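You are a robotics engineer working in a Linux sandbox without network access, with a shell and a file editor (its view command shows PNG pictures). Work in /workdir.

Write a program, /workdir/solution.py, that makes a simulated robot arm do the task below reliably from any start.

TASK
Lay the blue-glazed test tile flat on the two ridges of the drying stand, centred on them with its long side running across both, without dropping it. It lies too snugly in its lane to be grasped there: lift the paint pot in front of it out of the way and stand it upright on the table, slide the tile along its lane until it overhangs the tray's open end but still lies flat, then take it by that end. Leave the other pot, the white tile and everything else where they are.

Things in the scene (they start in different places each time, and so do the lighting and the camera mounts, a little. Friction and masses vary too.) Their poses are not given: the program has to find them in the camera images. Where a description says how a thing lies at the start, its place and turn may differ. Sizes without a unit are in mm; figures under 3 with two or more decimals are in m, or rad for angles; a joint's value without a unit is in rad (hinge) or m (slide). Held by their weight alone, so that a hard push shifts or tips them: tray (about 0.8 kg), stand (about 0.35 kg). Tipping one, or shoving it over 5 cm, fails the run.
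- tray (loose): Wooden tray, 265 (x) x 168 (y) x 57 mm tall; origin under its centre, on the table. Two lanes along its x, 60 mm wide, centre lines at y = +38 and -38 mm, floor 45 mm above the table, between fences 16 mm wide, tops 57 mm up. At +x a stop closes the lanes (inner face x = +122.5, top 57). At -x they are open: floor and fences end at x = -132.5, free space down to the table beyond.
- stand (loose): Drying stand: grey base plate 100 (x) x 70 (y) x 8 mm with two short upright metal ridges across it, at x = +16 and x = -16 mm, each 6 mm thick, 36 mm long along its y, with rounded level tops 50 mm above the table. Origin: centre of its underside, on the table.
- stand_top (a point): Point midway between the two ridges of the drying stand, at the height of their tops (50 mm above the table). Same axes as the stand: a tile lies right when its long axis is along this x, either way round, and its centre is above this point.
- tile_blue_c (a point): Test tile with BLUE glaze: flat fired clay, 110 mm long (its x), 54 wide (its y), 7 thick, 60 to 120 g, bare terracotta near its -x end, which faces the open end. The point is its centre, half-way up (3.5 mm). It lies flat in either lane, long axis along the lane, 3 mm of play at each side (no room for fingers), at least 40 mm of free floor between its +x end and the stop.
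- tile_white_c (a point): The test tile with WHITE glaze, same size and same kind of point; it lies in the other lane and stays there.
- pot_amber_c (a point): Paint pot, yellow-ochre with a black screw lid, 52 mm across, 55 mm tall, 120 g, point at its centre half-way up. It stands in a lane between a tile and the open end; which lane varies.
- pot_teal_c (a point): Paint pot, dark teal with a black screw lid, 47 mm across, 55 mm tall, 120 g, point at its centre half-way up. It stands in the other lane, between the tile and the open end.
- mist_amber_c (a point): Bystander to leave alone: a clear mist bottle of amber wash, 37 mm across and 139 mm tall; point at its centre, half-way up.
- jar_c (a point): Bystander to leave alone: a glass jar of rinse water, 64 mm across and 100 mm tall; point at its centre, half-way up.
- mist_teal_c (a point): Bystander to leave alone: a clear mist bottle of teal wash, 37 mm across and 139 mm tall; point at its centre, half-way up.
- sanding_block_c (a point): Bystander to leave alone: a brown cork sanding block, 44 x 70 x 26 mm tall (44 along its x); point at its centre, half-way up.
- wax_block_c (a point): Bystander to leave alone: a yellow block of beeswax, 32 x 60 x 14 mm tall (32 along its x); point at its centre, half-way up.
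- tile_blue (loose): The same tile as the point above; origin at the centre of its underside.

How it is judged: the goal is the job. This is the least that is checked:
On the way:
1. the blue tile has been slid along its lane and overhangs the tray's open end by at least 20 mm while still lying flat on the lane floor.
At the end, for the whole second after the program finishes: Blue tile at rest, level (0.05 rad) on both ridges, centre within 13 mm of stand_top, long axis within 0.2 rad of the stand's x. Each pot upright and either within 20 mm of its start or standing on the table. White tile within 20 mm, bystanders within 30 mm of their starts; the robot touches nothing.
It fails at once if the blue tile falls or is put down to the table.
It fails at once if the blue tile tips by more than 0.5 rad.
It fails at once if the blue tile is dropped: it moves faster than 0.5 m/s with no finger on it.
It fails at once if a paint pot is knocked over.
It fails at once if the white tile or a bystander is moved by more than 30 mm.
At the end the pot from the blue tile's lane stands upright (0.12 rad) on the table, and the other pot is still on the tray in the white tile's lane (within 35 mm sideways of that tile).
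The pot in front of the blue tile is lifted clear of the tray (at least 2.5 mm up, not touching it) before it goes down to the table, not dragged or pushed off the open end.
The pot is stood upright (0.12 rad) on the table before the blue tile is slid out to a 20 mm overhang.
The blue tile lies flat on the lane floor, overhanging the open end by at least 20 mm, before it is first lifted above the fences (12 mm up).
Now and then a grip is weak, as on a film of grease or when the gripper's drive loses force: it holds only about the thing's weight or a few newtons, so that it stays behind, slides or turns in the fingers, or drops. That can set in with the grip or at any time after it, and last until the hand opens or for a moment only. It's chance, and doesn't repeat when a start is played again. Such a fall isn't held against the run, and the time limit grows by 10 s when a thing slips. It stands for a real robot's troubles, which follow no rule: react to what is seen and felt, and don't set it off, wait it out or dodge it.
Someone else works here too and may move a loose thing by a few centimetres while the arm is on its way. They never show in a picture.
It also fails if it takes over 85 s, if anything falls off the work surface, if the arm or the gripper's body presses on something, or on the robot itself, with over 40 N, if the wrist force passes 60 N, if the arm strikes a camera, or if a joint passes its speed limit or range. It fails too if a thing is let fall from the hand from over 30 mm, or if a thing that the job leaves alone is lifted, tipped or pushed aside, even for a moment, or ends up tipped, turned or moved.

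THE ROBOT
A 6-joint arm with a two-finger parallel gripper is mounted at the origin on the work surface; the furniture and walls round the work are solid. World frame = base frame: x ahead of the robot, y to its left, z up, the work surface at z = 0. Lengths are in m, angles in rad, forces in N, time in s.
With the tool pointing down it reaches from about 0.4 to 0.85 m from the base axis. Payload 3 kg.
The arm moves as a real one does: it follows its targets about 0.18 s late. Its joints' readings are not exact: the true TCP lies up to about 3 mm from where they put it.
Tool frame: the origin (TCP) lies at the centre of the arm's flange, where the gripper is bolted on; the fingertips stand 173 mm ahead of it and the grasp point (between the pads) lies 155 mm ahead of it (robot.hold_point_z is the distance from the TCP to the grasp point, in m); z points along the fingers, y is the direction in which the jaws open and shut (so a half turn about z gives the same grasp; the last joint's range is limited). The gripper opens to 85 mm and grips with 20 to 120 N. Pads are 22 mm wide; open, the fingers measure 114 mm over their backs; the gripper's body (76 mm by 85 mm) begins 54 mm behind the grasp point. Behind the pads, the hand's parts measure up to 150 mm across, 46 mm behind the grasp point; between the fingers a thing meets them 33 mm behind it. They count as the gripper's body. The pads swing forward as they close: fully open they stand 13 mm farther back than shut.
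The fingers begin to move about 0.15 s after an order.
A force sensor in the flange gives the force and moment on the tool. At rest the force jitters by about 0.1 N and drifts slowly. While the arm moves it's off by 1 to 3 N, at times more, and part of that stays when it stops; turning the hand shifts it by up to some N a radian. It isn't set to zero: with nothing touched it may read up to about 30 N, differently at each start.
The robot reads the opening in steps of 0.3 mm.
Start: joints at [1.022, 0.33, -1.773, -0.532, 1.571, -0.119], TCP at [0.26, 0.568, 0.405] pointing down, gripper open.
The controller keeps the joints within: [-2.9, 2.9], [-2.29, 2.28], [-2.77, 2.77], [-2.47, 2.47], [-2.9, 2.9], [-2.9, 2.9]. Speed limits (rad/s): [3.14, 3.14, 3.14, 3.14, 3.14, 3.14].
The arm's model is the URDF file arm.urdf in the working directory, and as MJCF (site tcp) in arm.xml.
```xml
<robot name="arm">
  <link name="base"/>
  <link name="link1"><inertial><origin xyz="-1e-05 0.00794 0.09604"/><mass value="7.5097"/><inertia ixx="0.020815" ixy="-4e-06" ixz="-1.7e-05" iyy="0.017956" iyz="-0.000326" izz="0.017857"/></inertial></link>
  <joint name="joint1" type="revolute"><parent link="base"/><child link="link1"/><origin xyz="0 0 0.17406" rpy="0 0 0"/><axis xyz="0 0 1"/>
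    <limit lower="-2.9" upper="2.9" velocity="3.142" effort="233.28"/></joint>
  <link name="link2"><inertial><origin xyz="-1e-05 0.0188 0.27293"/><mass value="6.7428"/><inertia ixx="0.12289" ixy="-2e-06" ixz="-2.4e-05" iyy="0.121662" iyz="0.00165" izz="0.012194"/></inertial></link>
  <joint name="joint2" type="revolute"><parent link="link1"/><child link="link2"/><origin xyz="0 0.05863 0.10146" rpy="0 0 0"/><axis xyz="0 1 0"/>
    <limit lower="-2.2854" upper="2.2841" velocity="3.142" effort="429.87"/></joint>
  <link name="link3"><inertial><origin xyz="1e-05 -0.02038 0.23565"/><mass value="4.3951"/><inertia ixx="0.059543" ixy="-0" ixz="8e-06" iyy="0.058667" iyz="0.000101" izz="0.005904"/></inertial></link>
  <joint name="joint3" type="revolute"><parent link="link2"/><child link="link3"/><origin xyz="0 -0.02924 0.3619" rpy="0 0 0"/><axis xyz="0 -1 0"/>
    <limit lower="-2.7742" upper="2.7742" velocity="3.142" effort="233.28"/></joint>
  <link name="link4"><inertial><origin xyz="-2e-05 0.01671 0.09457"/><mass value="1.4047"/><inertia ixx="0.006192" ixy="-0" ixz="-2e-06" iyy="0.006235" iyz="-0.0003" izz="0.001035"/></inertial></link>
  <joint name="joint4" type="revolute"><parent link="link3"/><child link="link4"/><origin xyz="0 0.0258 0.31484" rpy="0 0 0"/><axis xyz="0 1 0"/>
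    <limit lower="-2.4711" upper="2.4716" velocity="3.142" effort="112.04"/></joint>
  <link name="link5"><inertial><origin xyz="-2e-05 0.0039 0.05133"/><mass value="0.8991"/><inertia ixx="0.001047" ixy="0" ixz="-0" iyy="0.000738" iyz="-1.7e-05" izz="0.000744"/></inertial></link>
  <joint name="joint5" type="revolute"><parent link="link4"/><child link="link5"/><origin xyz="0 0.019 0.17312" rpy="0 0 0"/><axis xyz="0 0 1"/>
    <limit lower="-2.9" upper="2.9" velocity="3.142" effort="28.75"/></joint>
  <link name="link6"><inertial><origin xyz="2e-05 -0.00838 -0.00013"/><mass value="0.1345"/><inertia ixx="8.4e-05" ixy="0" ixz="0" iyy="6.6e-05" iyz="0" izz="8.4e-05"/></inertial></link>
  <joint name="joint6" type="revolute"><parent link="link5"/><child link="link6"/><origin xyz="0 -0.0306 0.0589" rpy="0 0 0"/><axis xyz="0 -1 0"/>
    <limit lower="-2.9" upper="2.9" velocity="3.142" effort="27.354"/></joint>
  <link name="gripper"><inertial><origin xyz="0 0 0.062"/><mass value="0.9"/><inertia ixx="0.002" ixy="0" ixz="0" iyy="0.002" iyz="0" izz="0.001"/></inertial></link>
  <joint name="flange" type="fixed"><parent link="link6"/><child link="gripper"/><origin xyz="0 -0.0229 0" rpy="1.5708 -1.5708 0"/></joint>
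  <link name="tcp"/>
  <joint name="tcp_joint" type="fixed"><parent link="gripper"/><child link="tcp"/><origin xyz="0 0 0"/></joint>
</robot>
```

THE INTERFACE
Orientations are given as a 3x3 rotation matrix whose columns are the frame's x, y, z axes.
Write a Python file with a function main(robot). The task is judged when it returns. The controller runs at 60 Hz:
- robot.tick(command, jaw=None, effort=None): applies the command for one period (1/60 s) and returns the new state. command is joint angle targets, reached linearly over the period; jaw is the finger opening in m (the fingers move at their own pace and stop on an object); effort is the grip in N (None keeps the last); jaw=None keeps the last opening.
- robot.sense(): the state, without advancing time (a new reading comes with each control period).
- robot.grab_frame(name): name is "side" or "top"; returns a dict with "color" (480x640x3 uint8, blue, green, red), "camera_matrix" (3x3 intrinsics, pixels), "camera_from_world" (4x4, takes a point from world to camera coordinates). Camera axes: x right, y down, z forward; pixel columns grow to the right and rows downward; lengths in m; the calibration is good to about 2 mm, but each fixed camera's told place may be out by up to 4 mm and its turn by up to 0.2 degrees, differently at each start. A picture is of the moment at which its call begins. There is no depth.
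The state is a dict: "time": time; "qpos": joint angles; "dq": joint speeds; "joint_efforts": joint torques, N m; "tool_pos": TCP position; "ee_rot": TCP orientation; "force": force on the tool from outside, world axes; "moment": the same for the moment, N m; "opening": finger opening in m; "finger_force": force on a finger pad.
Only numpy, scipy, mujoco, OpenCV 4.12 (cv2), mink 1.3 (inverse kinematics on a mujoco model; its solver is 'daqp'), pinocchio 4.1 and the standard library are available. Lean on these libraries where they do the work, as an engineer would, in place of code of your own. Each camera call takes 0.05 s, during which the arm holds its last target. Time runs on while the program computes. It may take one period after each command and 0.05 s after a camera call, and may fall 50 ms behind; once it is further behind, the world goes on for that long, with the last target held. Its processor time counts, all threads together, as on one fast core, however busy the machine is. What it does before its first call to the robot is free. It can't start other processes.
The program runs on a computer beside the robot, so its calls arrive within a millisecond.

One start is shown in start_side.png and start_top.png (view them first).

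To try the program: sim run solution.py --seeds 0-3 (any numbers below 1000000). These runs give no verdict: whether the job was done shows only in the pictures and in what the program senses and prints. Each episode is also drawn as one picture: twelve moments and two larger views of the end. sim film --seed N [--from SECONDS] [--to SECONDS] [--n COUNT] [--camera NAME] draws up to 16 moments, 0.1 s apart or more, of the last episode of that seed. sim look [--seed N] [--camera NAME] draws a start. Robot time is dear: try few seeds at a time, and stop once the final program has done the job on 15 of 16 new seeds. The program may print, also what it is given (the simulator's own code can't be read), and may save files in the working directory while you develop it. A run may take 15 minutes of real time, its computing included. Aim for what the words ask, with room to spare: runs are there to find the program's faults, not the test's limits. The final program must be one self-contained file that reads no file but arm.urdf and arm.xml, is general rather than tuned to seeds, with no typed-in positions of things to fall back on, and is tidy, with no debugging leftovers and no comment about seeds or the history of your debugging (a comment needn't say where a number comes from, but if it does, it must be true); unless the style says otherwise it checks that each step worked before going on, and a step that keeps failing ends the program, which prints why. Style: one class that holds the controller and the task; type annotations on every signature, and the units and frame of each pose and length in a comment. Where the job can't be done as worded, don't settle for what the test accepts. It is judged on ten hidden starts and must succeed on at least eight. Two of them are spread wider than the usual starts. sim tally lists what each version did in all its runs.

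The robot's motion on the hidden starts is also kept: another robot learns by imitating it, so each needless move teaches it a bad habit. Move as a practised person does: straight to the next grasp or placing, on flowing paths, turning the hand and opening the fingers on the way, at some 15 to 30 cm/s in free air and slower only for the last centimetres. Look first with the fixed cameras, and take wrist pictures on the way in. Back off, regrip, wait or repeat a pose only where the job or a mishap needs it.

View /workdir/start_side.png

View /workdir/start_top.png

```bash
cd /workdir; ls -la; cat arm.xml; sim --help; nproc
```

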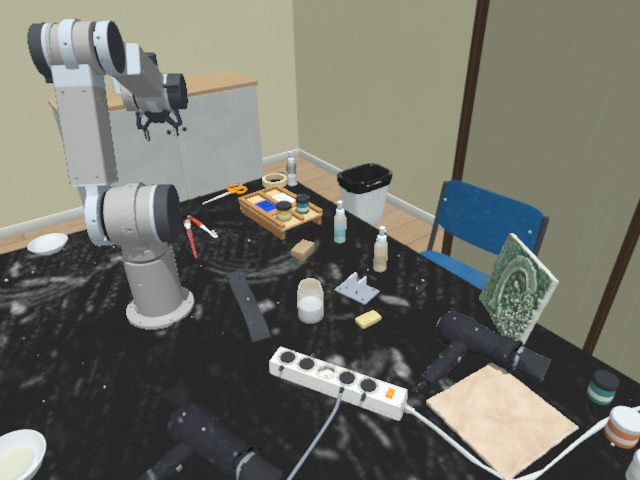

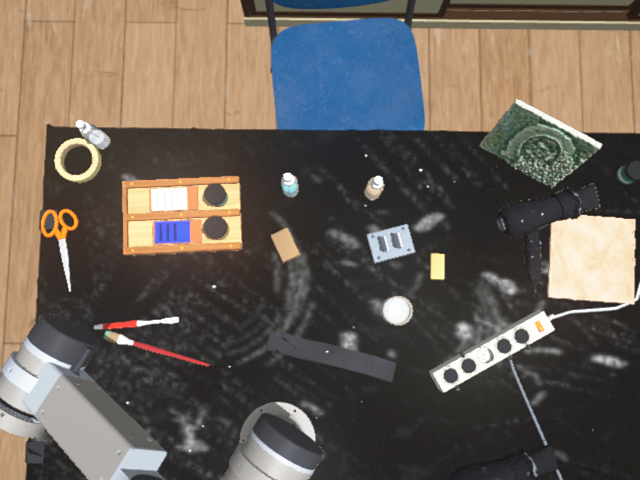

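```text
total 916
drwxr-xr-x  3 agent agent   4096 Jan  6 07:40 .
drwxr-xr-x 23 root  root    4096 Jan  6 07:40 ..
-rw-r--r--  1 agent agent   3051 Jan  1  1970 arm.urdf
-rw-r--r--  1 agent agent   2085 Jan  1  1970 arm.xml
drwxr-xr-x  2 agent agent   4096 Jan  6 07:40 pics
-rw-r--r--  1 agent agent 445081 Jan  1  1970 start_side.png
-rw-r--r--  1 agent agent 470630 Jan  1  1970 start_top.png
<mujoco model="arm">
  <compiler angle="radian" eulerseq="XYZ"/>
  <worldbody>
    <body name="link1" pos="0 0 0.17406" euler="0 0 0">
      <joint name="joint1" axis="0 0 1" range="-2.9 2.9" armature="1.48"/>
      <inertial pos="-1e-05 0.00794 0.09604" mass="7.5097" fullinertia="0.020815 0.017956 0.017857 -4e-06 -1.7e-05 -0.000326"/>
      <body name="link2" pos="0 0.05863 0.10146" euler="0 0 0">
        <joint name="joint2" axis="0 1 0" range="-2.2854 2.2841" armature="2.89"/>
        <inertial pos="-1e-05 0.0188 0.27293" mass="6.7428" fullinertia="0.12289 0.121662 0.012194 -2e-06 -2.4e-05 0.00165"/>
        <body name="link3" pos="0 -0.02924 0.3619" euler="0 0 0">
          <joint name="joint3" axis="0 -1 0" range="-2.7742 2.7742" armature="1.11"/>
          <inertial pos="1e-05 -0.02038 0.23565" mass="4.3951" fullinertia="0.059543 0.058667 0.005904 -0 8e-06 0.000101"/>
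          <body name="link4" pos="0 0.0258 0.31484" euler="0 0 0">
            <joint name="joint4" axis="0 1 0" range="-2.4711 2.4716" armature="0.72"/>
            <inertial pos="-2e-05 0.01671 0.09457" mass="1.4047" fullinertia="0.006192 0.006235 0.001035 -0 -2e-06 -0.0003"/>
            <body name="link5" pos="0 0.019 0.17312" euler="0 0 0">
              <joint name="joint5" axis="0 0 1" range="-2.9 2.9" armature="0.153"/>
              <inertial pos="-2e-05 0.0039 0.05133" mass="0.8991" fullinertia="0.001047 0.000738 0.000744 0 -0 -1.7e-05"/>
              <body name="link6" pos="0 -0.0306 0.0589" euler="0 0 0">
                <joint name="joint6" axis="0 -1 0" range="-2.9 2.9" armature="0.136"/>
                <inertial pos="2e-05 -0.00838 -0.00013" mass="0.1345" fullinertia="8.4e-05 6.6e-05 8.4e-05 0 0 0"/>
                <body name="gripper" pos="0 -0.0229 0" euler="1.5708 -1.5708 0">
                  <inertial pos="0 0 0.062" mass="0.9" diaginertia="0.002 0.002 0.001"/>
                  <site name="tcp" pos="0 0 0"/>
                </body>
              </body>
            </body>
          </body>
        </body>
      </body>
    </body>
  </worldbody>
</mujoco>usage: sim [-h] {run,look,film,tally} ...

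positional arguments:
  {run,look,film,tally}

options:
  -h, --help            show this help message and exit
4
```

```bash
cd /workdir; for c in run look film tally; do sim $c --help; done; sim look --seed 1; ls pics; which python python3; python3 -c "import cv2,mink,mujoco;print(mujoco.__version__)"; python3 -c "import matplotlib"
```

```text
usage: sim run [-h] [--seeds SEEDS] [--film] program

positional arguments:
  program

options:
  -h, --help     show this help message and exit
  --seeds SEEDS
  --film
usage: sim look [-h] [--seed SEED] [--camera CAMERA]

options:
  -h, --help       show this help message and exit
  --seed SEED
  --camera CAMERA
usage: sim film [-h] [--seed SEED] [--from START] [--to STOP] [--n N]
                [--camera CAMERA]

options:
  -h, --help       show this help message and exit
  --seed SEED
  --from START
  --to STOP
  --n N
  --camera CAMERA
usage: sim tally [-h] [program]

positional arguments:
  program

options:
  -h, --help  show this help message and exit
picture: /workdir/pics/look_1.png
look_1.png
/bin/python
/bin/python3
3.10.0
Traceback (most recent call last):
  File "<string>", line 1, in <module>
    import matplotlib
ModuleNotFoundError: No module named 'matplotlib'
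```

View /workdir/pics/look_1.png

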